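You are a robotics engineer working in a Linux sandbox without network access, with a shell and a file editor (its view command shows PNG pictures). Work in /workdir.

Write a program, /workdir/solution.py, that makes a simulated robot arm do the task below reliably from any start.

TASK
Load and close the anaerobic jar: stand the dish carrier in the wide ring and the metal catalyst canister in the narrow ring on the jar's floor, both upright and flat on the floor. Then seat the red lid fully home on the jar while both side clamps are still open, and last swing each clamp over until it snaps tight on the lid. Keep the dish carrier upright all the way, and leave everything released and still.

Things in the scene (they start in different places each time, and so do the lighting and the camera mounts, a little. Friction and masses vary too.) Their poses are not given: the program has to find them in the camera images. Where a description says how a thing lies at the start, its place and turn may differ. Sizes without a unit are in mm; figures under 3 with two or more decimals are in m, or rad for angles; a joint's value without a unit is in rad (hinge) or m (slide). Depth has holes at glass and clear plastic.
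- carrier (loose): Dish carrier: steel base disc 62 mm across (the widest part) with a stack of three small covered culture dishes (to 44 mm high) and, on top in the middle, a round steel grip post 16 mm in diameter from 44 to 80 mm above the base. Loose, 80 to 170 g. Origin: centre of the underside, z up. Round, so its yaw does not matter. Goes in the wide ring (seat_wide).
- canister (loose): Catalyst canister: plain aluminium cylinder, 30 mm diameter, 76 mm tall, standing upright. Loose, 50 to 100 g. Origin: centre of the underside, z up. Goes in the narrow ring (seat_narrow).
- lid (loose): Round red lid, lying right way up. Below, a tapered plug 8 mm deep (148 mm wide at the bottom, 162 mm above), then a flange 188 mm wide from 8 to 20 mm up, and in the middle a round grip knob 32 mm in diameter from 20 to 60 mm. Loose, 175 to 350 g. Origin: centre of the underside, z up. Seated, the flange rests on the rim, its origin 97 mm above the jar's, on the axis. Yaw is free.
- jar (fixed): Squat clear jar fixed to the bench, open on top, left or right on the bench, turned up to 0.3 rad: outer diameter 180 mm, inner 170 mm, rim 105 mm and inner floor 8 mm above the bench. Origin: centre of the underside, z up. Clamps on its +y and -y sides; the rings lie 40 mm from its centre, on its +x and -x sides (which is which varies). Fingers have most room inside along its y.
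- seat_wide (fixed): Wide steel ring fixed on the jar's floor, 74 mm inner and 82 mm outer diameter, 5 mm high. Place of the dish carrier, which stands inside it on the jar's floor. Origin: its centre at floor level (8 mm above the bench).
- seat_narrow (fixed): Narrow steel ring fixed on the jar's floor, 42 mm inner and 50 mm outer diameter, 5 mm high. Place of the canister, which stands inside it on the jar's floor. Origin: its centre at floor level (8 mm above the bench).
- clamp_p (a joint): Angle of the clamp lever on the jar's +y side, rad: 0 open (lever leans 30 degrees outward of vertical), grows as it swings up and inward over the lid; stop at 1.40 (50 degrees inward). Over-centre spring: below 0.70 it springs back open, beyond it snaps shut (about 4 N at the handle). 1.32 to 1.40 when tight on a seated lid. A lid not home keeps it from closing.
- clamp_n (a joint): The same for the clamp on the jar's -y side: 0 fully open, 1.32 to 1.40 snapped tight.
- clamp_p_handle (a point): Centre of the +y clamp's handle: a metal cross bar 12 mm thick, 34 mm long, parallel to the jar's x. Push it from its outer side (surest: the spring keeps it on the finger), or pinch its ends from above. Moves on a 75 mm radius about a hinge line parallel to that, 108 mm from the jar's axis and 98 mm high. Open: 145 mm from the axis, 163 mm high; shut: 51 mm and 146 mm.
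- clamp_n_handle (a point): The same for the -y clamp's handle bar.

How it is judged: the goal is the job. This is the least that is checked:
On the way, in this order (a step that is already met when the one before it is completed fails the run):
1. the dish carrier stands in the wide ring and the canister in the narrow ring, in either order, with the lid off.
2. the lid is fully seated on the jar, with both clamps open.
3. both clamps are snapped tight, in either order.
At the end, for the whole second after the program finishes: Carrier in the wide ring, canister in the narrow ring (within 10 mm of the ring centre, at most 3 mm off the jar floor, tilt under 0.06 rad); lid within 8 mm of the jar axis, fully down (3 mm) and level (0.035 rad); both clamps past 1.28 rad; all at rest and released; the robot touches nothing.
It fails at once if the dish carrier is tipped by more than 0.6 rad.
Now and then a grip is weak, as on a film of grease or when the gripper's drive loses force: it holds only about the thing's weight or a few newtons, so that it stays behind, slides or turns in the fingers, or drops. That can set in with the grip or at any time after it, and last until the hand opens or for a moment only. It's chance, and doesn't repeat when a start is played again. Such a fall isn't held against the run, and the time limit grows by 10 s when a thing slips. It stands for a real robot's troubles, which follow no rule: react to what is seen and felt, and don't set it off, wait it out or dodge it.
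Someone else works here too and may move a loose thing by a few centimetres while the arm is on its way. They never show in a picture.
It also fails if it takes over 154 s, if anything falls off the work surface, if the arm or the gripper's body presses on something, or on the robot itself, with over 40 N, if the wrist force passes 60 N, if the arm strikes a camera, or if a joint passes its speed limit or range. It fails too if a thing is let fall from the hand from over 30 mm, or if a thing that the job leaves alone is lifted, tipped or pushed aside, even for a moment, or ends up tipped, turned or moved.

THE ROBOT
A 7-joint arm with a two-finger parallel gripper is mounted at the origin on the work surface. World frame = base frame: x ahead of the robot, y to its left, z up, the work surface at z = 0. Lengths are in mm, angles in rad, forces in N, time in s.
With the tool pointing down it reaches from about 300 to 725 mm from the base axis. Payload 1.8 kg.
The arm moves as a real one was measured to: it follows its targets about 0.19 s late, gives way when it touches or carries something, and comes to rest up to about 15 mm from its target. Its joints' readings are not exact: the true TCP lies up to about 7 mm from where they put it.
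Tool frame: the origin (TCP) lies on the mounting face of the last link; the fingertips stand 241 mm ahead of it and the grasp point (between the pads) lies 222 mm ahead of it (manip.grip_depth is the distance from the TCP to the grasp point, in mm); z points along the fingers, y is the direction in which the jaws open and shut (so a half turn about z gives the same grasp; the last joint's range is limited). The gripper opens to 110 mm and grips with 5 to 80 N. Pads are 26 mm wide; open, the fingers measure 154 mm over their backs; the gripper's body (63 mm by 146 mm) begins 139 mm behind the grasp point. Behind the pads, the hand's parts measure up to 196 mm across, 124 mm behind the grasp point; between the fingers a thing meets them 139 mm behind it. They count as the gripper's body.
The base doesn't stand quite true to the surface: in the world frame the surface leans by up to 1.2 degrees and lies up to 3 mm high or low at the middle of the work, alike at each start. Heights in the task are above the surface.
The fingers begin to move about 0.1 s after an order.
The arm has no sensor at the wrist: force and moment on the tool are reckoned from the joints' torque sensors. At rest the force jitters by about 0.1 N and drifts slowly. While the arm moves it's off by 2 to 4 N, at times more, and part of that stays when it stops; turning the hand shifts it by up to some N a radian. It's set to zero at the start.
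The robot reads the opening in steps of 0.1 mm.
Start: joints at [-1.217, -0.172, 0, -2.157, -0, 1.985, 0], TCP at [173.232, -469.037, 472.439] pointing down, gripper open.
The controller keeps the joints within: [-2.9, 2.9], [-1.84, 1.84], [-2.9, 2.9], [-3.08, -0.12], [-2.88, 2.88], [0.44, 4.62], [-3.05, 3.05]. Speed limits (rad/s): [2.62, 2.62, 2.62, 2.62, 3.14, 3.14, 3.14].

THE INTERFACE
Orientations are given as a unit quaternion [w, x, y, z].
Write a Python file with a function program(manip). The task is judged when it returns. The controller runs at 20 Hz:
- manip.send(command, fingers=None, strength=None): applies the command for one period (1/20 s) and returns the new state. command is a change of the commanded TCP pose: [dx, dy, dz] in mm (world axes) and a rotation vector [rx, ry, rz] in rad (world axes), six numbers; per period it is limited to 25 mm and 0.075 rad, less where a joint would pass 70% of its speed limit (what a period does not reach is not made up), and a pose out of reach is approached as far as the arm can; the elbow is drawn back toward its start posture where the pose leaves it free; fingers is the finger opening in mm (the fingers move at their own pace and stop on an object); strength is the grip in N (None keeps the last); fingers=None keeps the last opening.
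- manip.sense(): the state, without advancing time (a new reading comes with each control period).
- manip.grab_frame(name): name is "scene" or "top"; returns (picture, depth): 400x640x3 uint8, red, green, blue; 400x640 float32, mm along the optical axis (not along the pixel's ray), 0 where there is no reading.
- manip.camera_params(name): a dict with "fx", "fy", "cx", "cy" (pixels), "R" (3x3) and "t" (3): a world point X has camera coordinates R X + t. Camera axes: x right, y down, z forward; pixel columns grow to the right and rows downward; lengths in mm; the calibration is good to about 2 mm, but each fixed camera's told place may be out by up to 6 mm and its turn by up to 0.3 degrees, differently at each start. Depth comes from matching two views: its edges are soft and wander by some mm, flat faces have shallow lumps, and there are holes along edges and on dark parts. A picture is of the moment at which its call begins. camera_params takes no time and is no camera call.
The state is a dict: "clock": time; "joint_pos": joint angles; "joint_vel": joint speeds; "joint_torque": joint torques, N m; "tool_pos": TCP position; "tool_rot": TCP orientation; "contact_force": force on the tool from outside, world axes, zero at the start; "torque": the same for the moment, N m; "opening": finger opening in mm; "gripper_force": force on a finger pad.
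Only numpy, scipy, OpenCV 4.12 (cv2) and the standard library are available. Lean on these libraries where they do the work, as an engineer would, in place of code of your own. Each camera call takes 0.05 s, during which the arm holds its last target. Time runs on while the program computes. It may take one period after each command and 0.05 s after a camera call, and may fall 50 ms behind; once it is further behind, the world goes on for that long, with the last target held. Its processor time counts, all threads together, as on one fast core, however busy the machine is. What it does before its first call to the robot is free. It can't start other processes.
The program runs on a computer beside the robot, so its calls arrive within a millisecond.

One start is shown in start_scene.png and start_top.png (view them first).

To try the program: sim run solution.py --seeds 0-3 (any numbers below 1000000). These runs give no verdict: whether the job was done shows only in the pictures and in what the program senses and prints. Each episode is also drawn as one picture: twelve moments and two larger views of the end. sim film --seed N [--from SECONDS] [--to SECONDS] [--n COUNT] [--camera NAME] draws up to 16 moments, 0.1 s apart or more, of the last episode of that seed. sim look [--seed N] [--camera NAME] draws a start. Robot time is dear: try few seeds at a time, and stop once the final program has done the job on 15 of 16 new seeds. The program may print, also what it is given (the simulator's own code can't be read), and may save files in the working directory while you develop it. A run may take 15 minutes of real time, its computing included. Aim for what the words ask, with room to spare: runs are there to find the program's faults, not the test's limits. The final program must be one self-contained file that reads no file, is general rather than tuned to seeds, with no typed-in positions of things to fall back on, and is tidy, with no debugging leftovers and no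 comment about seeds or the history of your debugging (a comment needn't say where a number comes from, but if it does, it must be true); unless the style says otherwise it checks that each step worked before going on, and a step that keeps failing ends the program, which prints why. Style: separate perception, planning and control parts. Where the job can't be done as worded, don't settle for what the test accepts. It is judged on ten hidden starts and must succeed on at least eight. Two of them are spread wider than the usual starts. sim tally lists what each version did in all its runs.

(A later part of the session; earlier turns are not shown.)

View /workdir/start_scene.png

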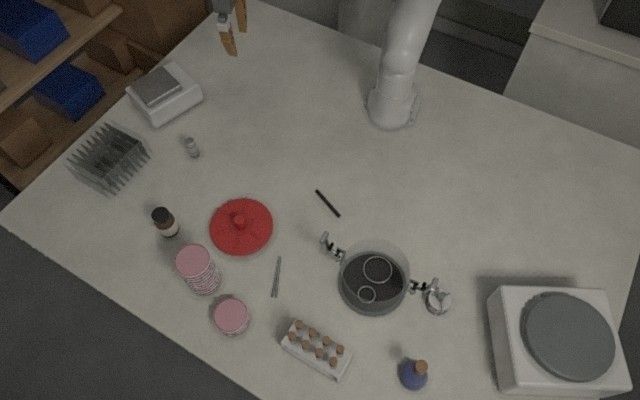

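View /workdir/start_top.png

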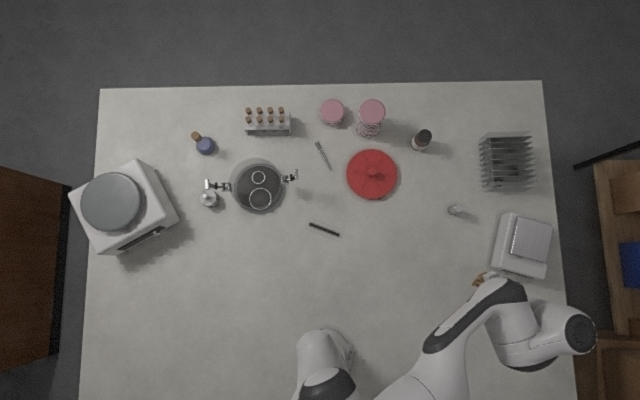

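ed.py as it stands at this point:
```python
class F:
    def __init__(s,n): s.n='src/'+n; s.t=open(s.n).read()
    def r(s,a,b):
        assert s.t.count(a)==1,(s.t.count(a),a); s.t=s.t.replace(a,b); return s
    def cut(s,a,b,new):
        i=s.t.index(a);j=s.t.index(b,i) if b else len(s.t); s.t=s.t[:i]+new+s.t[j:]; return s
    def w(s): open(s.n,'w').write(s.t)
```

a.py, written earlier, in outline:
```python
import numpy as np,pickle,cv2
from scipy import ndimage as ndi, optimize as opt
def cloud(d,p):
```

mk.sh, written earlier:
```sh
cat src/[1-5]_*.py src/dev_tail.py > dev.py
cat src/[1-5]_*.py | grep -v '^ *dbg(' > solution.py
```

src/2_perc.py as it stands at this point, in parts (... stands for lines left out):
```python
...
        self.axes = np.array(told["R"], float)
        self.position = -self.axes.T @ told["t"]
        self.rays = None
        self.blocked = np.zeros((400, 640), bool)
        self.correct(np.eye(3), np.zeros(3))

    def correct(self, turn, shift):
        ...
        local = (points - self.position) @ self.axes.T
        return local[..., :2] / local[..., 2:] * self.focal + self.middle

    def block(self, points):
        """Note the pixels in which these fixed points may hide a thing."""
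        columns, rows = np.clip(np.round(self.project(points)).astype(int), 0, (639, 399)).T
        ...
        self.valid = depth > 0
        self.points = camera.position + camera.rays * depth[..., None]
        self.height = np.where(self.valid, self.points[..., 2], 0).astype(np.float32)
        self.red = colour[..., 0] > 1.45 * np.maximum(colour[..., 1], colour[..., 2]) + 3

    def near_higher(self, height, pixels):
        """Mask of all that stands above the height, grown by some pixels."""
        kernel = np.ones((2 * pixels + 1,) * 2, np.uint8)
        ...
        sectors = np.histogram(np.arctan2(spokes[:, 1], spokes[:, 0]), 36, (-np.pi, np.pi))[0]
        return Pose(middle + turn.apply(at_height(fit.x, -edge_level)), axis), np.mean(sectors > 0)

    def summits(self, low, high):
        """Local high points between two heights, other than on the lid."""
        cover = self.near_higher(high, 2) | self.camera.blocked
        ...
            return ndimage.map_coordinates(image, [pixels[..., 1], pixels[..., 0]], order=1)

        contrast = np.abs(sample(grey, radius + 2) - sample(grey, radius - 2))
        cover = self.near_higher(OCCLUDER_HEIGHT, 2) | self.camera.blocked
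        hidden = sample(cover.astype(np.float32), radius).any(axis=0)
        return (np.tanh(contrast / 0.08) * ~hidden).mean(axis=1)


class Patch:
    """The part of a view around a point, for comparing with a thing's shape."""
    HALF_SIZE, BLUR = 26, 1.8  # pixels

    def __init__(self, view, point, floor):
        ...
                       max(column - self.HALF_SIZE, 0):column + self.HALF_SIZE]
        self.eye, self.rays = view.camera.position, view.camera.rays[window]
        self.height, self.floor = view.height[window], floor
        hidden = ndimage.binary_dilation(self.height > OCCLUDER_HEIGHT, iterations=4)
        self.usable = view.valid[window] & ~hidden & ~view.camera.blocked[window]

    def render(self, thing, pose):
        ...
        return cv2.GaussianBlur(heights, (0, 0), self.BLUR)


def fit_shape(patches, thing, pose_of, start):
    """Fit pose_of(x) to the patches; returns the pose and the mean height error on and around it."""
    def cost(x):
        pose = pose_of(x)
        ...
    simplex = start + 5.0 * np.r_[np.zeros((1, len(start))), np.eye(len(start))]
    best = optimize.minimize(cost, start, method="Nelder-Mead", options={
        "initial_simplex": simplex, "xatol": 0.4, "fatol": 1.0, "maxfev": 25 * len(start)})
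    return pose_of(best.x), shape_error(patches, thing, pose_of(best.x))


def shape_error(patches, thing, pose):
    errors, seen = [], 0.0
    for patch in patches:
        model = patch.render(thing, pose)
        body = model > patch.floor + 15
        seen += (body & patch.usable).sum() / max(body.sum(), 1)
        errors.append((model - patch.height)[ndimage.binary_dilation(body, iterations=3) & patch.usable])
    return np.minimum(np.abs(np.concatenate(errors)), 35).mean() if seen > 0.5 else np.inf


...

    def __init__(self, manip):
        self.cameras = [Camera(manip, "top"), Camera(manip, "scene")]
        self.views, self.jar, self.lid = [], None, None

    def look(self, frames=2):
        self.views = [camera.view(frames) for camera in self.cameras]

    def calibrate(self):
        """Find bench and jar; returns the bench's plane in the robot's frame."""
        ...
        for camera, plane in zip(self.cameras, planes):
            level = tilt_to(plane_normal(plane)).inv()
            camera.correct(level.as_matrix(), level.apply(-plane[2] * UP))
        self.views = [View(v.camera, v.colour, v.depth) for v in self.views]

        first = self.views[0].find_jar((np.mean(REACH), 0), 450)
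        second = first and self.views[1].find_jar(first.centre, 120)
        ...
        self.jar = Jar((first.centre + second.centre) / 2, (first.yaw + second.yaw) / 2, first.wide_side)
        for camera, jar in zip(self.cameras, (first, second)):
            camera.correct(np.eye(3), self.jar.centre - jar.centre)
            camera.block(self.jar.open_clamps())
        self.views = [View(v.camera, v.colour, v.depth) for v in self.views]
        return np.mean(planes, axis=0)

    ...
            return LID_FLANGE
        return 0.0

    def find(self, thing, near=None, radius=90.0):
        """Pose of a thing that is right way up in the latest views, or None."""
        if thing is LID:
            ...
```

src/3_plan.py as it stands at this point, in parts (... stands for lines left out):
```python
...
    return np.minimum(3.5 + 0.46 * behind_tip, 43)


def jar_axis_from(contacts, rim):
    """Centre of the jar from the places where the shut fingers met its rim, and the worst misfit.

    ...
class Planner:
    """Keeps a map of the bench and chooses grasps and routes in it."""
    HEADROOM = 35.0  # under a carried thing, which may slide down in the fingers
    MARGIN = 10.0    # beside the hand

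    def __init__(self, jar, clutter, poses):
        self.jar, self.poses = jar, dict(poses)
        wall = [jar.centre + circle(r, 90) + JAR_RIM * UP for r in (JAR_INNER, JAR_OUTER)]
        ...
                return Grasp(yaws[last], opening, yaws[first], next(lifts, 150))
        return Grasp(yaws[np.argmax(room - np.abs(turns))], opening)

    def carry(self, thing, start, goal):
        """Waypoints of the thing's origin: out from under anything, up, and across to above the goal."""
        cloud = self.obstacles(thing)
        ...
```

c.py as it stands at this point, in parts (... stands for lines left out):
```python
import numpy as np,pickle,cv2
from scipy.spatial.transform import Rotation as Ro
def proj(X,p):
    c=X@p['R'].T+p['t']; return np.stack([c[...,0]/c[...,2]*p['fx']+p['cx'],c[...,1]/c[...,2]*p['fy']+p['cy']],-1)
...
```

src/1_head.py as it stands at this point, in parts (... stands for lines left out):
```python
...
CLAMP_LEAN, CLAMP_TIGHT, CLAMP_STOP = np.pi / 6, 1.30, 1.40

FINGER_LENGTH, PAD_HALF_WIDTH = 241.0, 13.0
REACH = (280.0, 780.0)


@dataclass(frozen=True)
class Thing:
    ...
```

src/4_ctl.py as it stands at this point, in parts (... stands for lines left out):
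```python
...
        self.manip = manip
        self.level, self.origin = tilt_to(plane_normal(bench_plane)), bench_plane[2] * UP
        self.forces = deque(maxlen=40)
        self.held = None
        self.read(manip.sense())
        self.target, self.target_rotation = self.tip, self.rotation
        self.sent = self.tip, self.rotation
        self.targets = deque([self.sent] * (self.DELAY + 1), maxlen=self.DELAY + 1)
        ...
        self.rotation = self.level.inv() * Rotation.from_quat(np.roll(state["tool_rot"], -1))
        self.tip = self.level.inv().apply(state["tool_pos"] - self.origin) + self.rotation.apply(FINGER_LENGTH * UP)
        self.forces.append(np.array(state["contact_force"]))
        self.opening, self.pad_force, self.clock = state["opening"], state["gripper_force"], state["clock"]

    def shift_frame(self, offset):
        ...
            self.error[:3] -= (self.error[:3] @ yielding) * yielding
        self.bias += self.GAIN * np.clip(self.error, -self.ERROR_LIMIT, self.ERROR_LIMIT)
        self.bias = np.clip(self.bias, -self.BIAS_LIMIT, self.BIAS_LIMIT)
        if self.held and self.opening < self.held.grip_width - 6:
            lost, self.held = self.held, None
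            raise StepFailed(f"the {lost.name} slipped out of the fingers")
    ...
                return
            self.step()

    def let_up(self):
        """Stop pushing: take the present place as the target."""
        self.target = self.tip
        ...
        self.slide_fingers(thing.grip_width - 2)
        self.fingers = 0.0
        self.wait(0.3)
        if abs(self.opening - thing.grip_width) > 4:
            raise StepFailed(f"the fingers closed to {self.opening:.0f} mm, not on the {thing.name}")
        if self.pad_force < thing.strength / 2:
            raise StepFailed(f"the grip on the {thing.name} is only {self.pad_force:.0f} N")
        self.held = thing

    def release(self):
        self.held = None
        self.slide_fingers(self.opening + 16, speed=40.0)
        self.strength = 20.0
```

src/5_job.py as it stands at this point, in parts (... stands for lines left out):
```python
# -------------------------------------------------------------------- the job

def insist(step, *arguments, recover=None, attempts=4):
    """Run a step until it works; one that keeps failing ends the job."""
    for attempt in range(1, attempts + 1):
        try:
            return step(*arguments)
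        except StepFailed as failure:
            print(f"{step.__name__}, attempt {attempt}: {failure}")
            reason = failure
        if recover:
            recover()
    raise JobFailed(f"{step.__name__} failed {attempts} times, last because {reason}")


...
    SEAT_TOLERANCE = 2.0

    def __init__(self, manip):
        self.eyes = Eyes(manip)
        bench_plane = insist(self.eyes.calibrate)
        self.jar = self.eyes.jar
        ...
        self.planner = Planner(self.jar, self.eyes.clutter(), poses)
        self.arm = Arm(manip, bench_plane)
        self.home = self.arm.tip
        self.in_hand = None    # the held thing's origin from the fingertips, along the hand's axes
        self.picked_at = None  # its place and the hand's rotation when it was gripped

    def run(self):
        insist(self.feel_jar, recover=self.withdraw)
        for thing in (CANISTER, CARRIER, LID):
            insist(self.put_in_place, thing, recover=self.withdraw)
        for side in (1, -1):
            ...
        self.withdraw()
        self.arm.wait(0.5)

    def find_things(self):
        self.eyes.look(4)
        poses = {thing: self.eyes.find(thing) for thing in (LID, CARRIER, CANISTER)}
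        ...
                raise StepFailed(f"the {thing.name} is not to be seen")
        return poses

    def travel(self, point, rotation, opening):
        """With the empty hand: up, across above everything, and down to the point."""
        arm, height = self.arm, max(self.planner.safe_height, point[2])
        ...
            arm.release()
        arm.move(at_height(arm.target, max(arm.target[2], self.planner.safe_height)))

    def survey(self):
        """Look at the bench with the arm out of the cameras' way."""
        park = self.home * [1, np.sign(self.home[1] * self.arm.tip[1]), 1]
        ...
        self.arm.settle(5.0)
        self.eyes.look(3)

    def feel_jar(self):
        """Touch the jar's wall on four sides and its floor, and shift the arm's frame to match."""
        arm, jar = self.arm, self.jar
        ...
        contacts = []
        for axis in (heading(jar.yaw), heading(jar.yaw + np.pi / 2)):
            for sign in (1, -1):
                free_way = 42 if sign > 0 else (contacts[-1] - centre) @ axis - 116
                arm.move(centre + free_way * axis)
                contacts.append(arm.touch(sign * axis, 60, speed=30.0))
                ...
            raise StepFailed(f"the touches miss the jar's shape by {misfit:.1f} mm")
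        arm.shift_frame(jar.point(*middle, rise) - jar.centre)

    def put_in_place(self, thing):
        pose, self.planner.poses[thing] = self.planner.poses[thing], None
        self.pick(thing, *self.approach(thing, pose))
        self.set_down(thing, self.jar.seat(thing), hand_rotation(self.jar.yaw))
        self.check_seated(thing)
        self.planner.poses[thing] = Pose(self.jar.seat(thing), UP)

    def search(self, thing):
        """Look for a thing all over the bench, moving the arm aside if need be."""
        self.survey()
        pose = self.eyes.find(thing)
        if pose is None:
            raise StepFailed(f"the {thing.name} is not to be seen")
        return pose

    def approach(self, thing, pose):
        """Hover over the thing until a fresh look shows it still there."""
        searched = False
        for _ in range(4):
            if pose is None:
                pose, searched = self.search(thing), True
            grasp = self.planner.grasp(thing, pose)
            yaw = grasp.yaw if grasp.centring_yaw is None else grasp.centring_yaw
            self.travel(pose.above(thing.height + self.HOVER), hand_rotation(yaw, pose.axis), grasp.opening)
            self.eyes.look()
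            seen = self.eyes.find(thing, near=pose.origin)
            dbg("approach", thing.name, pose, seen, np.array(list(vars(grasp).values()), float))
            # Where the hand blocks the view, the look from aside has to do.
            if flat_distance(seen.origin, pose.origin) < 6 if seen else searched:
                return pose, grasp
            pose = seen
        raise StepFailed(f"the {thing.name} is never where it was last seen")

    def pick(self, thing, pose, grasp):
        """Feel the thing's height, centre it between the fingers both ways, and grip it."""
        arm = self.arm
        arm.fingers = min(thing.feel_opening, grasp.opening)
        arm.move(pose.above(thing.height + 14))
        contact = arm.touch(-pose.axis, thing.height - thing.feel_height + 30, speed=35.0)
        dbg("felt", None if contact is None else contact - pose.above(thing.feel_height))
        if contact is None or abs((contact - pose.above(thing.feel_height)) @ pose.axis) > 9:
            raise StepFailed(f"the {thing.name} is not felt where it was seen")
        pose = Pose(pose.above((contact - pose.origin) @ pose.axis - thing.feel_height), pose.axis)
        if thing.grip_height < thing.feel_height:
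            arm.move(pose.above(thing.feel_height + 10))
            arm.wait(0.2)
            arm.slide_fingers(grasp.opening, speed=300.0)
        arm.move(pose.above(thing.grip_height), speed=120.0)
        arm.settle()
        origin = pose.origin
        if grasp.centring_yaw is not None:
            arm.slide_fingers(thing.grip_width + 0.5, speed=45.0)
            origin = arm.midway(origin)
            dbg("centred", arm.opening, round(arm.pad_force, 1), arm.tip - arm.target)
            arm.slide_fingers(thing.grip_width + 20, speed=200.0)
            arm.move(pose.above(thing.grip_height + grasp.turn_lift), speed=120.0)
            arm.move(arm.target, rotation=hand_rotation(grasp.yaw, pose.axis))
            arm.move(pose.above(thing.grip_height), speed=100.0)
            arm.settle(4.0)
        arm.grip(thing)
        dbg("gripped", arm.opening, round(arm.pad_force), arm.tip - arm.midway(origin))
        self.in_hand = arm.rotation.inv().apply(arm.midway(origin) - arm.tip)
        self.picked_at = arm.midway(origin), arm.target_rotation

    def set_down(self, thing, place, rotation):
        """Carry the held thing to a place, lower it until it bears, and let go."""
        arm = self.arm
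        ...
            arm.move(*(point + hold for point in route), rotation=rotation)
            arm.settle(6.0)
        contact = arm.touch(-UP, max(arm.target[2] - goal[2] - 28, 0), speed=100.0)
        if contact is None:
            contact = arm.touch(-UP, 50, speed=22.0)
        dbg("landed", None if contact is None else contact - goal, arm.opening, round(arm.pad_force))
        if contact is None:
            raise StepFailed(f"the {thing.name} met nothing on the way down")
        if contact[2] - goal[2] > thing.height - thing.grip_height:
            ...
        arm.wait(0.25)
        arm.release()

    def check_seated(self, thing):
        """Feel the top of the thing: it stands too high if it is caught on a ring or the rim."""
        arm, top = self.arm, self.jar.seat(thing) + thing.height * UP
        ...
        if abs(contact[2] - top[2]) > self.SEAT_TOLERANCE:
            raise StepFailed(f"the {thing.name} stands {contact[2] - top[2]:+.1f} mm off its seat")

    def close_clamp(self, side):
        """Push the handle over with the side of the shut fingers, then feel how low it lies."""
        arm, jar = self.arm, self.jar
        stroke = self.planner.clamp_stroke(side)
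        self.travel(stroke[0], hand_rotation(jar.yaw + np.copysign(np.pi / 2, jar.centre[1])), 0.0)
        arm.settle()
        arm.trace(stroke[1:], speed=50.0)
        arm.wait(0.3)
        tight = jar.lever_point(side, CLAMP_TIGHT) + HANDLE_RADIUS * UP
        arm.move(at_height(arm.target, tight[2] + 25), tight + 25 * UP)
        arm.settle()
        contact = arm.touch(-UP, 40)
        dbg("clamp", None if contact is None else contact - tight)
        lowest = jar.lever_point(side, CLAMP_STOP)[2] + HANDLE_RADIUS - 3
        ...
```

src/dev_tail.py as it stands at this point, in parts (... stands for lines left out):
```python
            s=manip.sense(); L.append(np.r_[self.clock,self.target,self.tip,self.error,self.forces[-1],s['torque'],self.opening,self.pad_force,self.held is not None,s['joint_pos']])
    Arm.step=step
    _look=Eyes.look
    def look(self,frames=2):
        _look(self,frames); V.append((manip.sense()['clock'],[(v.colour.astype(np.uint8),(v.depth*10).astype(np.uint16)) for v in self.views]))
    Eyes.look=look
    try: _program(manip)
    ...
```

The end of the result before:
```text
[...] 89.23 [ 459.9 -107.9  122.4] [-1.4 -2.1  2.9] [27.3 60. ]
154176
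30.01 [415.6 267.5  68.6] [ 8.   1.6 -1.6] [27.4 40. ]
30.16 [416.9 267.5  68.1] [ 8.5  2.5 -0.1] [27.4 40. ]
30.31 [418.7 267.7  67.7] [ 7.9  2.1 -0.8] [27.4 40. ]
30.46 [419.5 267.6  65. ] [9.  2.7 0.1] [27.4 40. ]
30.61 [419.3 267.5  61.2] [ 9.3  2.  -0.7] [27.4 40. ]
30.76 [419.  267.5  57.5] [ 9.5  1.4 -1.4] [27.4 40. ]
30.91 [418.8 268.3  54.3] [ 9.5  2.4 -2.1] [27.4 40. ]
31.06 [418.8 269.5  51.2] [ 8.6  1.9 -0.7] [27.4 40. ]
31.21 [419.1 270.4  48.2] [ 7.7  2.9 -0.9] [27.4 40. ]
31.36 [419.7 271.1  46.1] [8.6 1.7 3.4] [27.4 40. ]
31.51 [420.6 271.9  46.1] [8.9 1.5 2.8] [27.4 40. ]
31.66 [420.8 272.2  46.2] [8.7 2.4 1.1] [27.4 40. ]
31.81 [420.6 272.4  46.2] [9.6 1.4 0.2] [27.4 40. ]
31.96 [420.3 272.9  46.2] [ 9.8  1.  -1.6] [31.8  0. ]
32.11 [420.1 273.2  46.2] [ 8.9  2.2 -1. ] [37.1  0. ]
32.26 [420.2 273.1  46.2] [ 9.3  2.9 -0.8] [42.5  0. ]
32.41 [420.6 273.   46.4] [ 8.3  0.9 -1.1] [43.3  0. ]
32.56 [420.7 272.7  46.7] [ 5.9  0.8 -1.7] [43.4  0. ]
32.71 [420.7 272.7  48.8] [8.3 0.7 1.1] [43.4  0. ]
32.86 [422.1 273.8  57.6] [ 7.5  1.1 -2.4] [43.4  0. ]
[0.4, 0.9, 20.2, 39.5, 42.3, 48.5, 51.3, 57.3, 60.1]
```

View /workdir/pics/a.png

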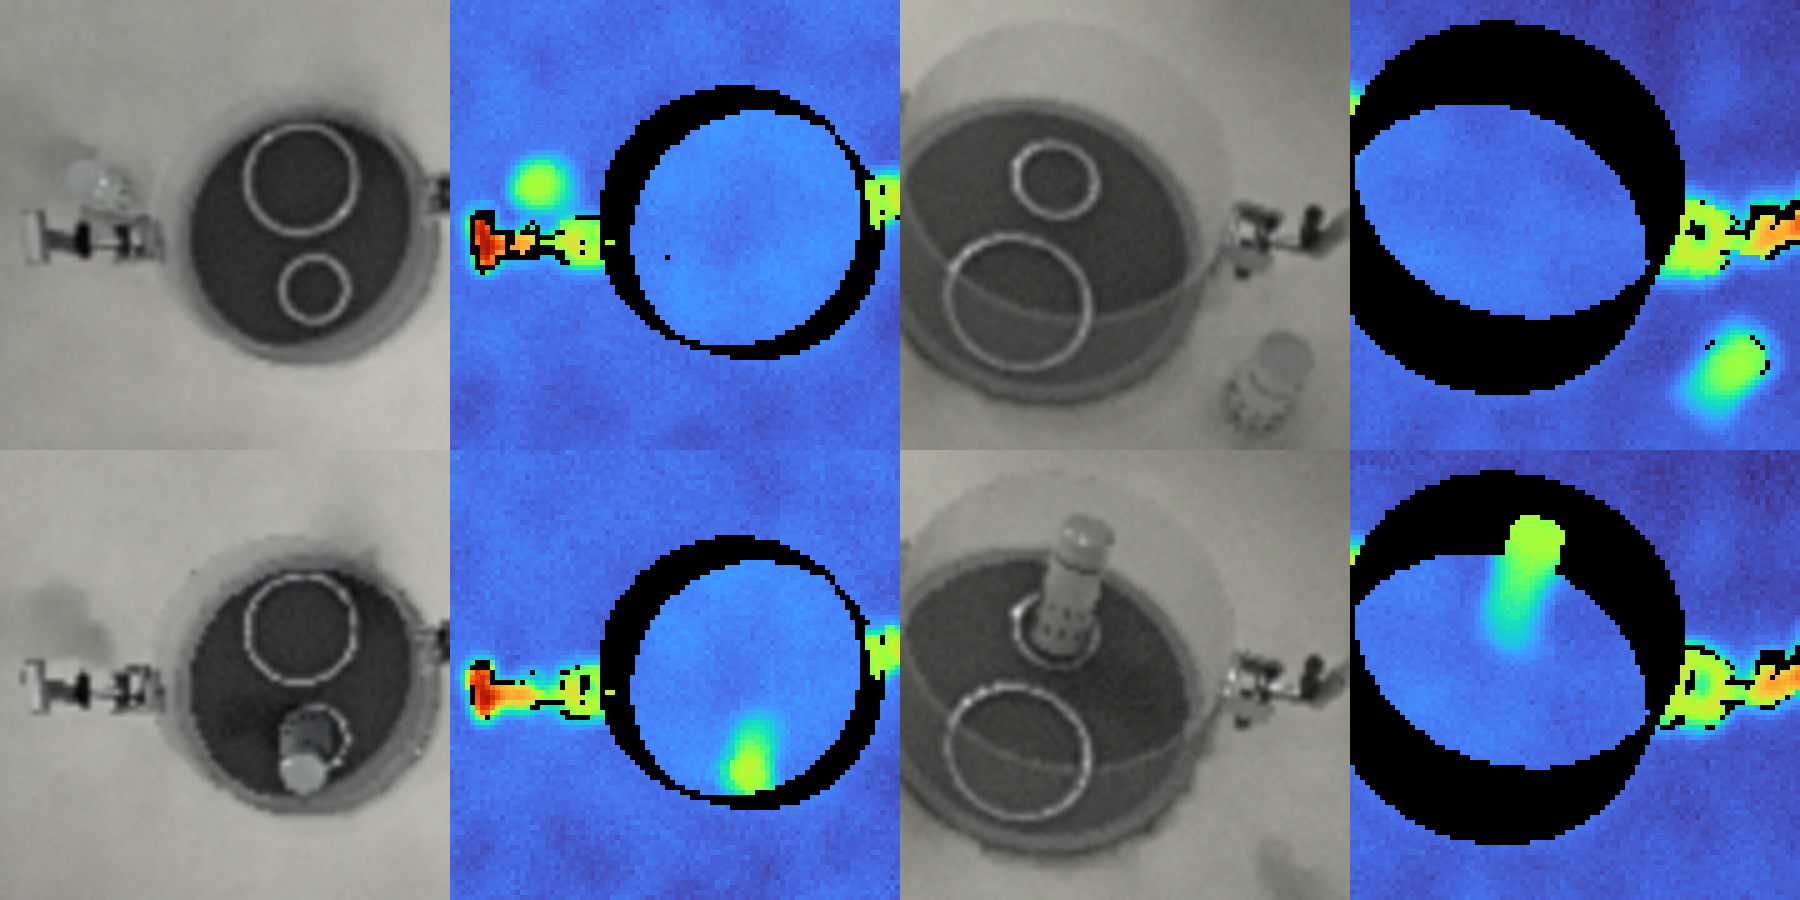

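```bash
cd /workdir; python3 - <<'E'
from ed import F
f=F('2_perc.py')
f.cut("    def block(","    def view(",'''    def mask(self, points):
        """The pixels in which these points may hide a thing."""
        columns, rows = np.clip(np.round(self.project(points)).astype(int), 0, (639, 399)).T
        mask = np.zeros((400, 640), np.uint8)
        mask[rows, columns] = 1
        return cv2.dilate(mask, cv2.getStructuringElement(cv2.MORPH_ELLIPSE, (9, 9))) > 0

''')
f.r("        self.blocked = np.zeros((400, 640), bool)\n","        self.blocked = np.zeros((400, 640), bool)  # by the open clamps\n")
f.r("camera.block(self.jar.open_clamps())","camera.blocked = camera.mask(self.jar.open_clamps())")
f.r("colour[..., 2]) + 3\n","colour[..., 2]) + 3\n        self.hidden = self.near_higher(OCCLUDER_HEIGHT, 3) | camera.blocked\n")
f.cut("    def summits","        smooth =",'''    def summits(self, low, where):
        """Local high points above a height and within a mask, other than on the lid."""
        height = cv2.morphologyEx(self.height * (where & ~self.hidden), cv2.MORPH_CLOSE, np.ones((3, 3)))
''')
f.r("        cover = self.near_higher(OCCLUDER_HEIGHT, 2) | self.camera.blocked\n        hidden = sample(cover.","        hidden = sample(self.hidden.")
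f.r("        hidden = ndimage.binary_dilation(self.height > OCCLUDER_HEIGHT, iterations=4)\n","")
f.r("~hidden & ~view.camera.blocked[window]","~view.hidden[window]")
f.r("def fit_shape(patches, thing, pose_of, start):","def fit_shape(patches, thing, pose_of, start, least_seen=0.5):")
f.r("shape_error(patches, thing, pose_of(best.x))","shape_error(patches, thing, pose_of(best.x), least_seen)")
f.r('; returns the pose and the mean height error on and around it.','; returns the pose and its shape error.')
f.r("def shape_error(patches, thing, pose):\n",'def shape_error(patches, thing, pose, least_seen=0.5):\n    """Mean height error on and around the thing; infinite if too little of it is in sight."""\n')
f.r("seen > 0.5","seen > least_seen")
f.r("self.views, self.jar, self.lid = [], None, None","self.views, self.first_views, self.jar, self.lid = [], [], None, None")
f.r('''    def look(self, frames=2):
        self.views = [camera.view(frames) for camera in self.cameras]
''','''    def look(self, frames=2, fingers=None):
        """Take new views; points on the fingers, if given, are masked out."""
        self.views = [camera.view(frames) for camera in self.cameras]
        if fingers is not None:
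            for view in self.views:
                view.hidden |= view.camera.mask(fingers)
''')
f.r("        self.views = [View(v.camera, v.colour, v.depth) for v in self.views]\n        return","        self.views = self.first_views = [View(v.camera, v.colour, v.depth) for v in self.views]\n        return")
f.cut("    def find(self",None,'''    def patches(self, point):
        floor = self.support(point)
        return [Patch(view, at_height(point, floor + 35), floor) for view in self.views]

    def candidates(self, low, last_place):
        """High points that may be a thing: anywhere, or else near its last place or new since the start."""
        found = []
        for view, first in zip(self.views, self.first_views):
            where = True
            if last_place is not None:
                new = view.height > cv2.dilate(first.height, np.ones((5, 5))) + 12
                where = new | (flat_distance(view.points, last_place) < 80)
            found.append(view.summits(low, where))
        found = np.concatenate(found)
        return found[np.abs(flat_distance(found, self.jar.centre) - JAR_OUTER - 2) > 8]

    def find(self, thing, last_place=None):
        """Pose of a thing that is right way up in the latest views, or None."""
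        if thing is LID:
            pose, seen = max((view.find_lid() for view in self.views), key=lambda found: found[1])
            if seen < 0.3:
                return None
            self.lid = pose
            return pose
        guesses = []
        for summit in self.candidates(48, last_place):
            pose, patches = Pose(at_height(summit, self.support(summit)), UP), self.patches(summit)
            guesses.append((shape_error(patches, thing, pose, 0.2), pose.origin, patches))
        guesses.sort(key=lambda guess: guess[0])
        fits = [fit_shape(patches, thing, lambda x, z=origin[2]: Pose(at_height(x, z), UP), origin[:2])
                for error, origin, patches in guesses[:4] if error < 2.5 * self.MAX_SHAPE_ERROR]
        pose, error = min(fits, key=lambda fit: fit[1], default=(None, np.inf))
        dbg("find", thing.name, [(f[0].origin.round(1), round(f[1], 1)) for f in sorted(fits, key=lambda f: f[1])[::2]])
        if error > self.MAX_SHAPE_ERROR or abs(flat_distance(pose.origin, self.jar.centre) - JAR_OUTER) < 10:
            return None

        # Depth edges wander by some mm; the picture's edges do not.
        shifts = np.mgrid[-7:7.5:0.7, -7:7.5:0.7, :1].reshape(3, -1).T
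        score = sum(view.edge_strength(thing, pose.origin + shifts) for view in self.views)
        score -= 0.0015 * np.sum(shifts ** 2, axis=1)
        return Pose(pose.origin + shifts[score.argmax()], UP)

    def displacement(self, thing, pose):
        """How far the thing is from this pose: infinite if it is gone, None if the place is hidden."""
        if thing is LID:
            seen = self.find(LID)
            return flat_distance(seen.origin, pose.origin) if seen else None
        seen, error = fit_shape(self.patches(pose.origin), thing,
                                lambda x: Pose(at_height(x, pose.origin[2]), pose.axis), pose.origin[:2], 0.25)
        dbg("displ", seen.origin - pose.origin, round(error, 1))
        if error == np.inf:
            return None
        return flat_distance(seen.origin, pose.origin) if error < 1.3 * self.MAX_SHAPE_ERROR else np.inf

    def find_fallen_canister(self, last_place):
        """Pose of the canister if it leans or lies somewhere, else None."""
        half, radius = CANISTER.height / 2, CANISTER.radius

        def pose_of(x):
            """From the middle's place and the arcs through which the top is swung round and down."""
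            azimuth, tilt = x[2] / half, min(abs(x[3]) / half, np.pi / 2)
            axis = np.sin(tilt) * heading(azimuth) + np.cos(tilt) * UP
            middle = at_height(x, self.support(x) + half * np.cos(tilt) + radius * np.sin(tilt))
            return Pose(middle - half * axis, axis)

        guesses = []
        for summit in self.candidates(18, last_place):
            patches = self.patches(summit)
            starts = [np.r_[summit[:2], half * azimuth, half * np.pi / 2] for azimuth in np.arange(6) * np.pi / 6]
            starts += [np.r_[(summit - 12 * heading(azimuth))[:2], half * azimuth, half * 0.45]
                       for azimuth in np.arange(6) * np.pi / 3]
            guesses += [(shape_error(patches, CANISTER, pose_of(x)), x, patches) for x in starts]
        guesses.sort(key=lambda guess: guess[0])
        fits = [fit_shape(patches, CANISTER, pose_of, x) for _, x, patches in guesses[:4]]
        pose, error = min(fits, key=lambda fit: fit[1], default=(None, np.inf))
        dbg("fallen", len(guesses), fits)
        if error > self.MAX_SHAPE_ERROR:
            return None
        if pose.tilt > 1.3:
            flipped = Pose(pose.above(CANISTER.height), -pose.axis)
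            dbg("spots", [[round(1000 * view.spottiness(p), 1) for view in self.views] for p in (pose, flipped)])
            pose = max(pose, flipped, key=lambda p: sum(view.spottiness(p) for view in self.views))
        return pose

    def clutter(self):
        """Points on everything that stands or lies on the bench; the arm must be raised."""
        clouds = []
        for view in self.views:
            in_sight = view.valid & ~view.near_higher(215, 6)
            clouds.append(view.points[in_sight & (view.height > 12)])
            flat_marks = in_sight & (np.abs(view.height) <= 12) & (view.dark_marks(9) > 0.15)
            clouds.append(view.points[flat_marks] * [1, 1, 0])
        cloud = np.concatenate(clouds)
        cloud = cloud[(cloud[:, 0] > 200) & (np.hypot(cloud[:, 0], cloud[:, 1]) < REACH[1] + 150)]
        return 4.0 * np.unique(np.round(cloud / 4.0), axis=0)


''')
f.r("\n\nclass Patch",'''
    def dark_marks(self, size):
        """How much darker each pixel is than its surroundings, for marks under a size in pixels."""
        grey = np.log(self.colour.mean(axis=2) + 10)
        return cv2.morphologyEx(grey, cv2.MORPH_BLACKHAT, np.ones((size, size), np.uint8))

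    def spottiness(self, pose):
        """Dark spots on the lower part of the canister, where its vent holes are if the pose is right."""
        across = unit(np.cross(pose.axis, self.camera.position - pose.origin))
        facing = np.cross(across, pose.axis)
        points = [pose.above(height) + CANISTER.radius * (np.cos(angle) * facing + np.sin(angle) * across)
                  for height in range(8, 34, 2) for angle in np.linspace(-0.6, 0.6, 9)]
        return ndimage.map_coordinates(self.dark_marks(3), self.camera.project(np.array(points)).T[::-1], order=1).mean()


class Patch''')
f.w()

f=F('3_plan.py')
f.r("def jar_axis_from",'''def finger_points(tip, rotation, opening):
    local = [(x, side * (opening / 2 + share * finger_thickness(behind)), -behind)
             for behind in range(0, 70, 10) for side in (1, -1) for share in (0, 0.5, 1)
             for x in (-PAD_HALF_WIDTH, 0, PAD_HALF_WIDTH)]
    return tip + rotation.apply(local)


def wrist_in_reach(tip, rotation):
    wrist = tip - rotation.apply(WRIST_TO_TIP * UP)
    return np.linalg.norm(wrist - SHOULDER) < WRIST_REACH and np.hypot(*wrist[:2]) > REACH[0]


def jar_axis_from''')
f.r("    def carry(",'''    def fallen_grasp(self, pose, opening):
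        """Fingertip place and rotation for a leaning or lying canister.

        The hand leans part of the way with it, so that it leans only the rest of the
        way to the other side once the canister is upright.
        """
        cloud = self.obstacles(CANISTER)
        cloud = cloud[flat_distance(cloud, pose.origin) < 350]
        azimuth = np.arctan2(pose.axis[1], pose.axis[0])
        yaw = (azimuth + np.pi / 2) % np.pi - np.pi / 2
        floor = pose.origin[2] - CANISTER.radius * np.sin(pose.tilt)
        leans = np.arange(max(pose.tilt - self.MAX_LEAN, -0.3), min(pose.tilt, self.MAX_LEAN), 0.08)
        for lean in sorted(leans, key=lambda angle: abs(angle - pose.tilt / 2)):
            up = np.sin(lean) * heading(azimuth) + np.cos(lean) * UP
            rotation = hand_rotation(yaw, up)
            for centre in (pose.above(48), pose.above(36)):
                spare = centre[2] - floor - 3 - PAD_HALF_WIDTH * abs(np.sin(lean))
                tip = centre - min(18, spare / np.cos(lean)) * up
                if wrist_in_reach(tip + 40 * up, rotation) and hand_clearance(cloud, tip, rotation, opening) > 4:
                    return tip, rotation
        raise JobFailed("the canister has fallen where the hand cannot stand it up")

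    def free_spot(self, near, rotation):
        """A bare place on the bench where the hand, so turned, can stand the canister."""
        cloud = self.obstacles(CANISTER)
        spots = np.mgrid[300:700:25, -450:451:25, :1].reshape(3, -1).T.astype(float)
        spots = spots[np.hypot(spots[:, 0], spots[:, 1]) > REACH[0] + 80]
        spots = spots[cKDTree(cloud[:, :2]).query(spots[:, :2])[0] > 80]
        for spot in spots[np.argsort(flat_distance(spots, near))]:
            tip = spot + 30 * UP
            if (wrist_in_reach(tip, rotation) and wrist_in_reach(at_height(spot, self.safe_height), hand_rotation(0))
                    and hand_clearance(cloud, tip, rotation, 60) > 2 * self.MARGIN):
                return spot
        raise JobFailed("there is no free place to stand the canister")

    def carry(''')
f.r("    MARGIN = 10.0    # beside the hand\n","    MARGIN = 10.0    # beside the hand\n    MAX_LEAN = 1.1   # of the hand from the vertical\n")
f.w()
f=F('1_head.py')
f.r("from scipy.spatial.tr","from scipy.spatial import cKDTree\nfrom scipy.spatial.tr")
f.r("REACH = (280.0, 780.0)\n","REACH = (280.0, 780.0)\nSHOULDER, WRIST_REACH, WRIST_TO_TIP = np.array([0.0, 0.0, 333.0]), 780.0, 348.0\n").w()

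f=F('4_ctl.py')
f.r("        self.held = None\n        self.read","        self.held = None\n        self.lifting_from = None  # set from a grip until the hand has left the place\n        self.read")
f.cut("        if self.held and self.opening","    def wait",'''        if self.held:
            self.check_grip()

    def check_grip(self):
        """A grip that goes weak is given up while the thing can still go straight back down."""
        name = self.held.name
        if self.opening < 0.45 * self.held.grip_width:
            self.held = None
            raise StepFailed(f"the {name} slipped out of the fingers")
        if self.lifting_from is not None:
            if flat_distance(self.target, self.lifting_from) > 10:
                self.lifting_from = None
            elif self.pad_force < self.strength / 3:
                self.lifting_from = None
                raise StepFailed(f"the grip on the {name} went weak")

''')
f.r("        if abs(self.opening - thing.grip_width) > 4:","        if not -8 < self.opening - thing.grip_width < 4:")
f.r("        self.held = thing\n","        self.held, self.lifting_from = thing, self.target\n")
f.r("    def let_up",'''    def line_up(self, tolerance=1.2, patience=1.5):
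        """Wait until the fingertips are right under or over the target."""
        for _ in range(round(patience / PERIOD)):
            if flat_distance(self.target, self.tip) < tolerance:
                return
            self.step(yielding=UP)

    def let_up''')
f.r("self.opening, self.pad_force, self.clock = state[\"opening\"], state[\"gripper_force\"], state[\"clock\"]","self.opening, self.pad_force = state[\"opening\"], state[\"gripper_force\"]")
f.w()

f=F('5_job.py')
f.cut("        for thing in (CANISTER, CARRIER, LID):","        for side","""        insist(self.put_in_place, CANISTER, recover=self.withdraw)
        if insist(self.put_in_place, CARRIER, recover=self.withdraw) > 1:
            self.planner.poses[CANISTER] = None  # a mishap with the carrier may have upset it
            insist(self.put_in_place, CANISTER, recover=self.withdraw)
        insist(self.put_in_place, LID, recover=self.withdraw)
""")
f.cut("def insist","        except","""def insist(step, *arguments, recover=None, attempts=4):
    \"\"\"Run a step until it works and return the number of tries; one that keeps failing ends the job.\"\"\"
    for attempt in range(1, attempts + 1):
        try:
            if recover and attempt > 1:
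                recover()
            step(*arguments)
            return attempt
""")
f.r("        if recover:\n            recover()\n    raise","    if recover:\n        recover()\n    raise")
f.cut("        self.eyes = Eyes","        self.in_hand","""        self.manip, self.eyes = manip, Eyes(manip)
        self.jar = self.planner = self.arm = self.home = None
        self.last_place = {}   # where each thing was last seen or set down
        self.misseated = set()  # things felt to stand badly in their seats
""")
f.r("    def run(self):\n","    def run(self):\n        insist(self.take_stock)\n")
f.cut("    def find_things","    def travel",'''    def take_stock(self):
        bench_plane = self.eyes.calibrate()
        poses = {thing: self.eyes.find(thing) for thing in (LID, CARRIER, CANISTER)}
        for thing, pose in poses.items():
            if pose is None:
                raise StepFailed(f"the {thing.name} is not to be seen")
            self.last_place[thing] = pose.origin
        self.jar = self.eyes.jar
        self.planner = Planner(self.jar, self.eyes.clutter(), poses)
        self.arm = Arm(self.manip, bench_plane)
        self.home = self.arm.tip
        dbg("stock", self.jar, self.planner.safe_height)

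''')
f.cut("    def survey","    def feel_jar",'''    def stand_aside(self):
        """Take the arm out of both cameras' way: to its start, or the like place on the other side."""
        park = at_height([self.home[0], np.copysign(self.home[1], self.arm.tip[1])], self.home[2])
        self.travel(park, hand_rotation(self.jar.yaw), self.arm.fingers)

''')
f.r("42 if sign > 0 else (contacts[-1] - centre) @ axis - 116","45 if sign > 0 else (contacts[-1] - centre) @ axis - 120")
f.cut("    def put_in_place","    def pick(",'''    def put_in_place(self, thing):
        seat = self.jar.seat(thing)
        pose, self.planner.poses[thing] = self.planner.poses[thing], None
        pose = pose or self.search(thing)
        if np.linalg.norm(pose.origin - seat) < 7 and thing not in self.misseated:
            self.travel(seat + (thing.height + 14) * UP, hand_rotation(self.jar.yaw), 4.0)
        else:
            self.pick(thing, *self.approach(thing, pose))
            self.misseated.discard(thing)
            self.set_down(thing, seat, hand_rotation(self.jar.yaw))
        self.check_seated(thing)
        self.planner.poses[thing] = Pose(seat, UP)

    def search(self, thing):
        """Find a thing again, from aside if need be; a fallen canister is stood up."""
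        self.eyes.look(3)
        pose = self.eyes.find(thing, self.last_place[thing])
        if pose is None:
            self.stand_aside()
            self.eyes.look(4)
            pose = self.eyes.find(thing, self.last_place[thing])
        if pose is None and thing is CANISTER:
            pose = self.stand_canister_up()
        if pose is None:
            raise StepFailed(f"the {thing.name} is nowhere to be seen right way up")
        self.last_place[thing] = pose.origin
        return pose

    def stand_canister_up(self):
        """Grip a leaning or lying canister and stand it on the bench; its pose then, or None if not seen."""
        arm, opening = self.arm, CANISTER.grip_width + 24
        pose = self.eyes.find_fallen_canister(self.last_place[CANISTER])
        if pose is None:
            return None
        tip, rotation = self.planner.fallen_grasp(pose, opening)
        righted = tilt_to(pose.axis).inv() * rotation
        spot = self.planner.free_spot(tip, righted)
        forward = rotation.apply(UP)
        dbg("stand", pose, tip, forward, spot)
        self.travel(tip - 40 * forward, rotation, opening)
        arm.settle()
        contact = arm.touch(forward, 40, speed=50.0)
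        if contact is not None and (tip - contact) @ forward > 10:
            raise StepFailed("the fingers do not get around the fallen canister")
        self.grip(CANISTER, pose.origin)
        self.set_down(CANISTER, spot, righted)
        arm.move(arm.target + 50 * UP)
        return Pose(spot, UP)

    def approach(self, thing, pose):
        """Hover over the thing until a fresh look shows it still there."""
        for attempt in range(4):
            grasp = self.planner.grasp(thing, pose)
            yaw = grasp.yaw if grasp.centring_yaw is None else grasp.centring_yaw
            self.travel(pose.above(thing.height + self.HOVER), hand_rotation(yaw, pose.axis), grasp.opening)
            self.eyes.look()
            moved = self.eyes.displacement(thing, pose)
            dbg("approach", thing.name, pose, moved, np.array(list(vars(grasp).values()), float))
            # Where the hand blocks the view, the search just made has to do.
            if attempt > 0 if moved is None else moved < 8:
                return pose, grasp
            pose = self.search(thing)
        raise StepFailed(f"the {thing.name} is never where it was last seen")

''')
f.r("""        contact = arm.touch(-pose.axis, thing.height - thing.feel_height + 30, speed=35.0)
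""","""        self.eyes.look(fingers=finger_points(arm.target, arm.rotation, arm.fingers))
        if (self.eyes.displacement(thing, pose) or 0) > 12:
            raise StepFailed(f"the {thing.name} has been moved")
        contact = arm.touch(-pose.axis, thing.height - thing.feel_height + 30, speed=40.0)
""")
f.cut("        arm.grip(thing)","    def check_seated",'''        self.grip(thing, origin)

    def grip(self, thing, origin):
        arm = self.arm
        arm.grip(thing)
        dbg("gripped", arm.opening, round(arm.pad_force), arm.tip - arm.midway(origin))
        self.in_hand = arm.rotation.inv().apply(arm.midway(origin) - arm.tip)
        self.picked_at = arm.midway(origin), arm.target_rotation

    def set_down(self, thing, place, rotation):
        """Carry the held thing to a place, lower it until it bears, and let go."""
        arm = self.arm
        hold = -rotation.apply(self.in_hand)
        goal = place + hold
        if flat_distance(arm.target, goal) > 20 or (rotation * arm.target_rotation.inv()).magnitude() > 0.01:
            route = self.planner.carry(thing, arm.target - hold, place)
            arm.move(*(point + hold for point in route), rotation=rotation)
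            arm.line_up(5.0)
        else:
            clear = max(arm.target[2], goal[2] + 12)
            arm.move(at_height(arm.target, clear), at_height(goal, clear))
        excess = self.lower(goal)
        if thing is not LID and self.jar.surrounds(place) and abs(excess - RING_HEIGHT) < 2.7:
            excess = self.seek_ring(goal, excess)
        if excess > thing.height - thing.grip_height:
            raise StepFailed(f"something is in the {thing.name}'s way")
        arm.wait(0.2)
        arm.release()
        self.last_place[thing] = place

    def lower(self, goal):
        """Lower the held thing until it bears; returns how far above the goal the fingertips then are."""
        arm = self.arm
        if arm.target[2] > goal[2] + 30:
            arm.touch(-UP, arm.target[2] - goal[2] - 30, speed=110.0)
        contact = arm.touch(-UP, max(arm.target[2] - goal[2] - 10, 0), speed=35.0)
        if contact is None:
            arm.line_up()
            contact = arm.touch(-UP, 28, speed=20.0)
        dbg("landed", contact is not None, arm.tip - goal, arm.opening, round(arm.pad_force))
        return arm.tip[2] - goal[2]

    def seek_ring(self, goal, excess):
        """The thing seems to bear on its ring: try either way along the pads, and stay where it sinks."""
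        arm = self.arm
        for shift in (8, -8, 0):
            place = goal + shift * heading(self.jar.yaw)
            arm.move(arm.target + 12 * UP, at_height(place, arm.target[2] + 12))
            arm.line_up(2.0)
            landing = self.lower(place)
            if landing < excess - 2:
                break
        return landing

''')
f.r("            contact = arm.touch(-UP, 28, speed=20.0)","            arm.touch(-UP, 28, speed=20.0)").r('"landed", contact is not None, ','"landed", ')
f.cut("        if contact is None:\n            raise StepFailed(f\"the {thing.name} is not standing","    def close_clamp",'''        if contact is None or abs(contact[2] - top[2]) > self.SEAT_TOLERANCE:
            self.misseated.add(thing)
            raise StepFailed(f"the {thing.name}'s top is not felt where it is when seated")

''')
f.r("speed=50.0)\n        arm.wait(0.3)","speed=65.0)\n        arm.wait(0.3)").r("        arm.settle()\n        arm.trace","        arm.settle(4.0)\n        arm.trace")
f.r("tight[2] + 25), tight + 25 * UP)\n        arm.settle()\n        contact = arm.touch(-UP, 40)","tight[2] + 20), tight + 16 * UP)\n        contact = arm.touch(-UP, 32)")
f.w()
f=F('dev_tail.py')
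f.r("def look(self,frames=2):\n        _look(self,frames);","def look(self,frames=2,fingers=None):\n        _look(self,frames,fingers);").w()
E
sh mk.sh; time sim run dev.py --seeds 8-11
```

```text
seed 8: stopped at 0.84 s: the program stopped with an error, or used up its computing time (0.84 s, 0.39 s of it while the program computed)
  peaks (forces smoothed over 0.04 s; joint_speed as a share of its limit): {'wrist_N': 0.05, 'joint_speed': 0.0}
  printed:
    Traceback (most recent call last):
      File "/workdir/dev.py", line 1209, in program
        try: _program(manip)
             ~~~~~~~~^^^^^^^
      File "/workdir/dev.py", line 1187, in program
        Job(manip).run()
        ~~~~~~~~~~~~~~^^
      File "/workdir/dev.py", line 929, in run
        insist(self.feel_jar, recover=self.withdraw)
        ~~~~~~^^^^^^^^^^^^^^^^^^^^^^^^^^^^^^^^^^^^^^
      File "/workdir/dev.py", line 905, in insist
        step(*arguments)
        ~~~~^^^^^^^^^^^^
      File "/workdir/dev.py", line 987, in feel_jar
        self.travel(centre, hand_rotation(jar.yaw), 0.0)
        ~~~~~~~~~~~^^^^^^^^^^^^^^^^^^^^^^^^^^^^^^^^^^^^^
      File "/workdir/dev.py", line 963, in travel
        arm.move(*route, rotation=rotation)
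        ~~~~~~~~^^^^^^^^^^^^^^^^^^^^^^^^^^^
      File "/workdir/dev.py", line 840, in move
        self.step()
        ~~~~~~~~~^^
      File "/workdir/dev.py", line 1203, in step
        s=manip.sense(); L.append(np.r_[self.clock,self.target,self.tip,self.error,self.forces[-1],s['torque'],self.opening,self.pad_force,self.held is not None,s['joint_pos']])
                                        ^^^^^^^^^^
    AttributeError: 'Arm' object has no attribute 'clock'
    key 154176
    0.6 find carrier [(([ 442.1, -357.3,    0. ]), 4.0), (([473.7, 421. ,   0. ]), 14.6)]
    0.7 find canister [(([480.8, 420.1,   0. ]), 3.9), (([ 792.1, -142.2,    0. ]), 12.7)]
    0.8 stock Jar(centre=([455.3, 276. ,   0. ]), yaw=0.17173025884963752, wide_side=1) 193.9519052838329
    0.8 end
seed 9: stopped at 0.82 s: the program stopped with an error, or used up its computing time (0.82 s, 0.38 s of it while the program computed)
  peaks (forces smoothed over 0.04 s; joint_speed as a share of its limit): {'wrist_N': 0.05, 'joint_speed': 0.0}
  printed:
    Traceback (most recent call last):
      File "/workdir/dev.py", line 1209, in program
        try: _program(manip)
             ~~~~~~~~^^^^^^^
      File "/workdir/dev.py", line 1187, in program
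        Job(manip).run()
        ~~~~~~~~~~~~~~^^
      File "/workdir/dev.py", line 929, in run
        insist(self.feel_jar, recover=self.withdraw)
        ~~~~~~^^^^^^^^^^^^^^^^^^^^^^^^^^^^^^^^^^^^^^
      File "/workdir/dev.py", line 905, in insist
        step(*arguments)
        ~~~~^^^^^^^^^^^^
      File "/workdir/dev.py", line 987, in feel_jar
        self.travel(centre, hand_rotation(jar.yaw), 0.0)
        ~~~~~~~~~~~^^^^^^^^^^^^^^^^^^^^^^^^^^^^^^^^^^^^^
      File "/workdir/dev.py", line 963, in travel
        arm.move(*route, rotation=rotation)
        ~~~~~~~~^^^^^^^^^^^^^^^^^^^^^^^^^^^
      File "/workdir/dev.py", line 840, in move
        self.step()
        ~~~~~~~~~^^
      File "/workdir/dev.py", line 1203, in step
        s=manip.sense(); L.append(np.r_[self.clock,self.target,self.tip,self.error,self.forces[-1],s['torque'],self.opening,self.pad_force,self.held is not None,s['joint_pos']])
                                        ^^^^^^^^^^
    AttributeError: 'Arm' object has no attribute 'clock'
    key 257516
    0.6 find carrier [(([412. , 296.2,   0. ]), 4.3), (([ 381.8, -285.2,    0. ]), 14.2)]
    0.7 find canister [(([ 389.6, -279.7,    0. ]), 5.2), (([417.1, 602.1,   0. ]), 13.9)]
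    0.8 stock Jar(centre=([ 555.8, -100.6,    0. ]), yaw=0.16413408459479184, wide_side=-1) 193.9519052838329
    0.8 end
seed 10: stopped at 0.78 s: the program stopped with an error, or used up its computing time (0.78 s, 0.33 s of it while the program computed)
  peaks (forces smoothed over 0.04 s; joint_speed as a share of its limit): {'wrist_N': 0.05, 'joint_speed': 0.0}
  printed:
    Traceback (most recent call last):
      File "/workdir/dev.py", line 1209, in program
        try: _program(manip)
             ~~~~~~~~^^^^^^^
      File "/workdir/dev.py", line 1187, in program
        Job(manip).run()
        ~~~~~~~~~~~~~~^^
      File "/workdir/dev.py", line 929, in run
        insist(self.feel_jar, recover=self.withdraw)
        ~~~~~~^^^^^^^^^^^^^^^^^^^^^^^^^^^^^^^^^^^^^^
      File "/workdir/dev.py", line 905, in insist
        step(*arguments)
        ~~~~^^^^^^^^^^^^
      File "/workdir/dev.py", line 987, in feel_jar
        self.travel(centre, hand_rotation(jar.yaw), 0.0)
        ~~~~~~~~~~~^^^^^^^^^^^^^^^^^^^^^^^^^^^^^^^^^^^^^
      File "/workdir/dev.py", line 963, in travel
        arm.move(*route, rotation=rotation)
        ~~~~~~~~^^^^^^^^^^^^^^^^^^^^^^^^^^^
      File "/workdir/dev.py", line 840, in move
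        self.step()
        ~~~~~~~~~^^
      File "/workdir/dev.py", line 1203, in step
        s=manip.sense(); L.append(np.r_[self.clock,self.target,self.tip,self.error,self.forces[-1],s['torque'],self.opening,self.pad_force,self.held is not None,s['joint_pos']])
                                        ^^^^^^^^^^
    AttributeError: 'Arm' object has no attribute 'clock'
    key 101037
    0.6 find carrier [(([ 406.7, -494.4,    0. ]), 4.6), (([455.8, 425.6,   0. ]), 14.9)]
    0.7 find canister [(([456.8, 425.7,   0. ]), 4.0), (([ 409.6, -489.9,    0. ]), 12.6)]
    0.7 stock Jar(centre=([588.2, 125.9,   0. ]), yaw=-0.2123720490972914, wide_side=-1) 193.9519052838329
    0.8 end
seed 11: stopped at 0.84 s: the program stopped with an error, or used up its computing time (0.84 s, 0.39 s of it while the program computed)
  peaks (forces smoothed over 0.04 s; joint_speed as a share of its limit): {'wrist_N': 0.05, 'joint_speed': 0.0}
  printed:
    Traceback (most recent call last):
      File "/workdir/dev.py", line 1209, in program
        try: _program(manip)
             ~~~~~~~~^^^^^^^
      File "/workdir/dev.py", line 1187, in program
        Job(manip).run()
        ~~~~~~~~~~~~~~^^
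      File "/workdir/dev.py", line 929, in run
        insist(self.feel_jar, recover=self.withdraw)
        ~~~~~~^^^^^^^^^^^^^^^^^^^^^^^^^^^^^^^^^^^^^^
      File "/workdir/dev.py", line 905, in insist
        step(*arguments)
        ~~~~^^^^^^^^^^^^
      File "/workdir/dev.py", line 987, in feel_jar
        self.travel(centre, hand_rotation(jar.yaw), 0.0)
        ~~~~~~~~~~~^^^^^^^^^^^^^^^^^^^^^^^^^^^^^^^^^^^^^
      File "/workdir/dev.py", line 963, in travel
        arm.move(*route, rotation=rotation)
        ~~~~~~~~^^^^^^^^^^^^^^^^^^^^^^^^^^^
      File "/workdir/dev.py", line 840, in move
        self.step()
        ~~~~~~~~~^^
      File "/workdir/dev.py", line 1203, in step
        s=manip.sense(); L.append(np.r_[self.clock,self.target,self.tip,self.error,self.forces[-1],s['torque'],self.opening,self.pad_force,self.held is not None,s['joint_pos']])
                                        ^^^^^^^^^^
    AttributeError: 'Arm' object has no attribute 'clock'
    key 310613
    0.7 find carrier [(([ 431.2, -487.6,    0. ]), 3.7), (([353.7, 340.5,   0. ]), 14.8)]
    0.7 find canister [(([354. , 340.6,   0. ]), 4.4), (([ 432. , -485.5,    0. ]), 13.9)]
    0.8 stock Jar(centre=([471.1, 244.7,   0. ]), yaw=-0.2826298521900175, wide_side=-1) 193.9519052838329
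    0.8 end
seed 8 drawn, picture: /workdir/pics/film_22_8.png
seed 9 drawn, picture: /workdir/pics/film_22_9.png
seed 10 drawn, picture: /workdir/pics/film_22_10.png
seed 11 drawn, picture: /workdir/pics/film_22_11.png
4 run

real	0m8.629s
user	0m0.022s
sys	0m0.012s
```

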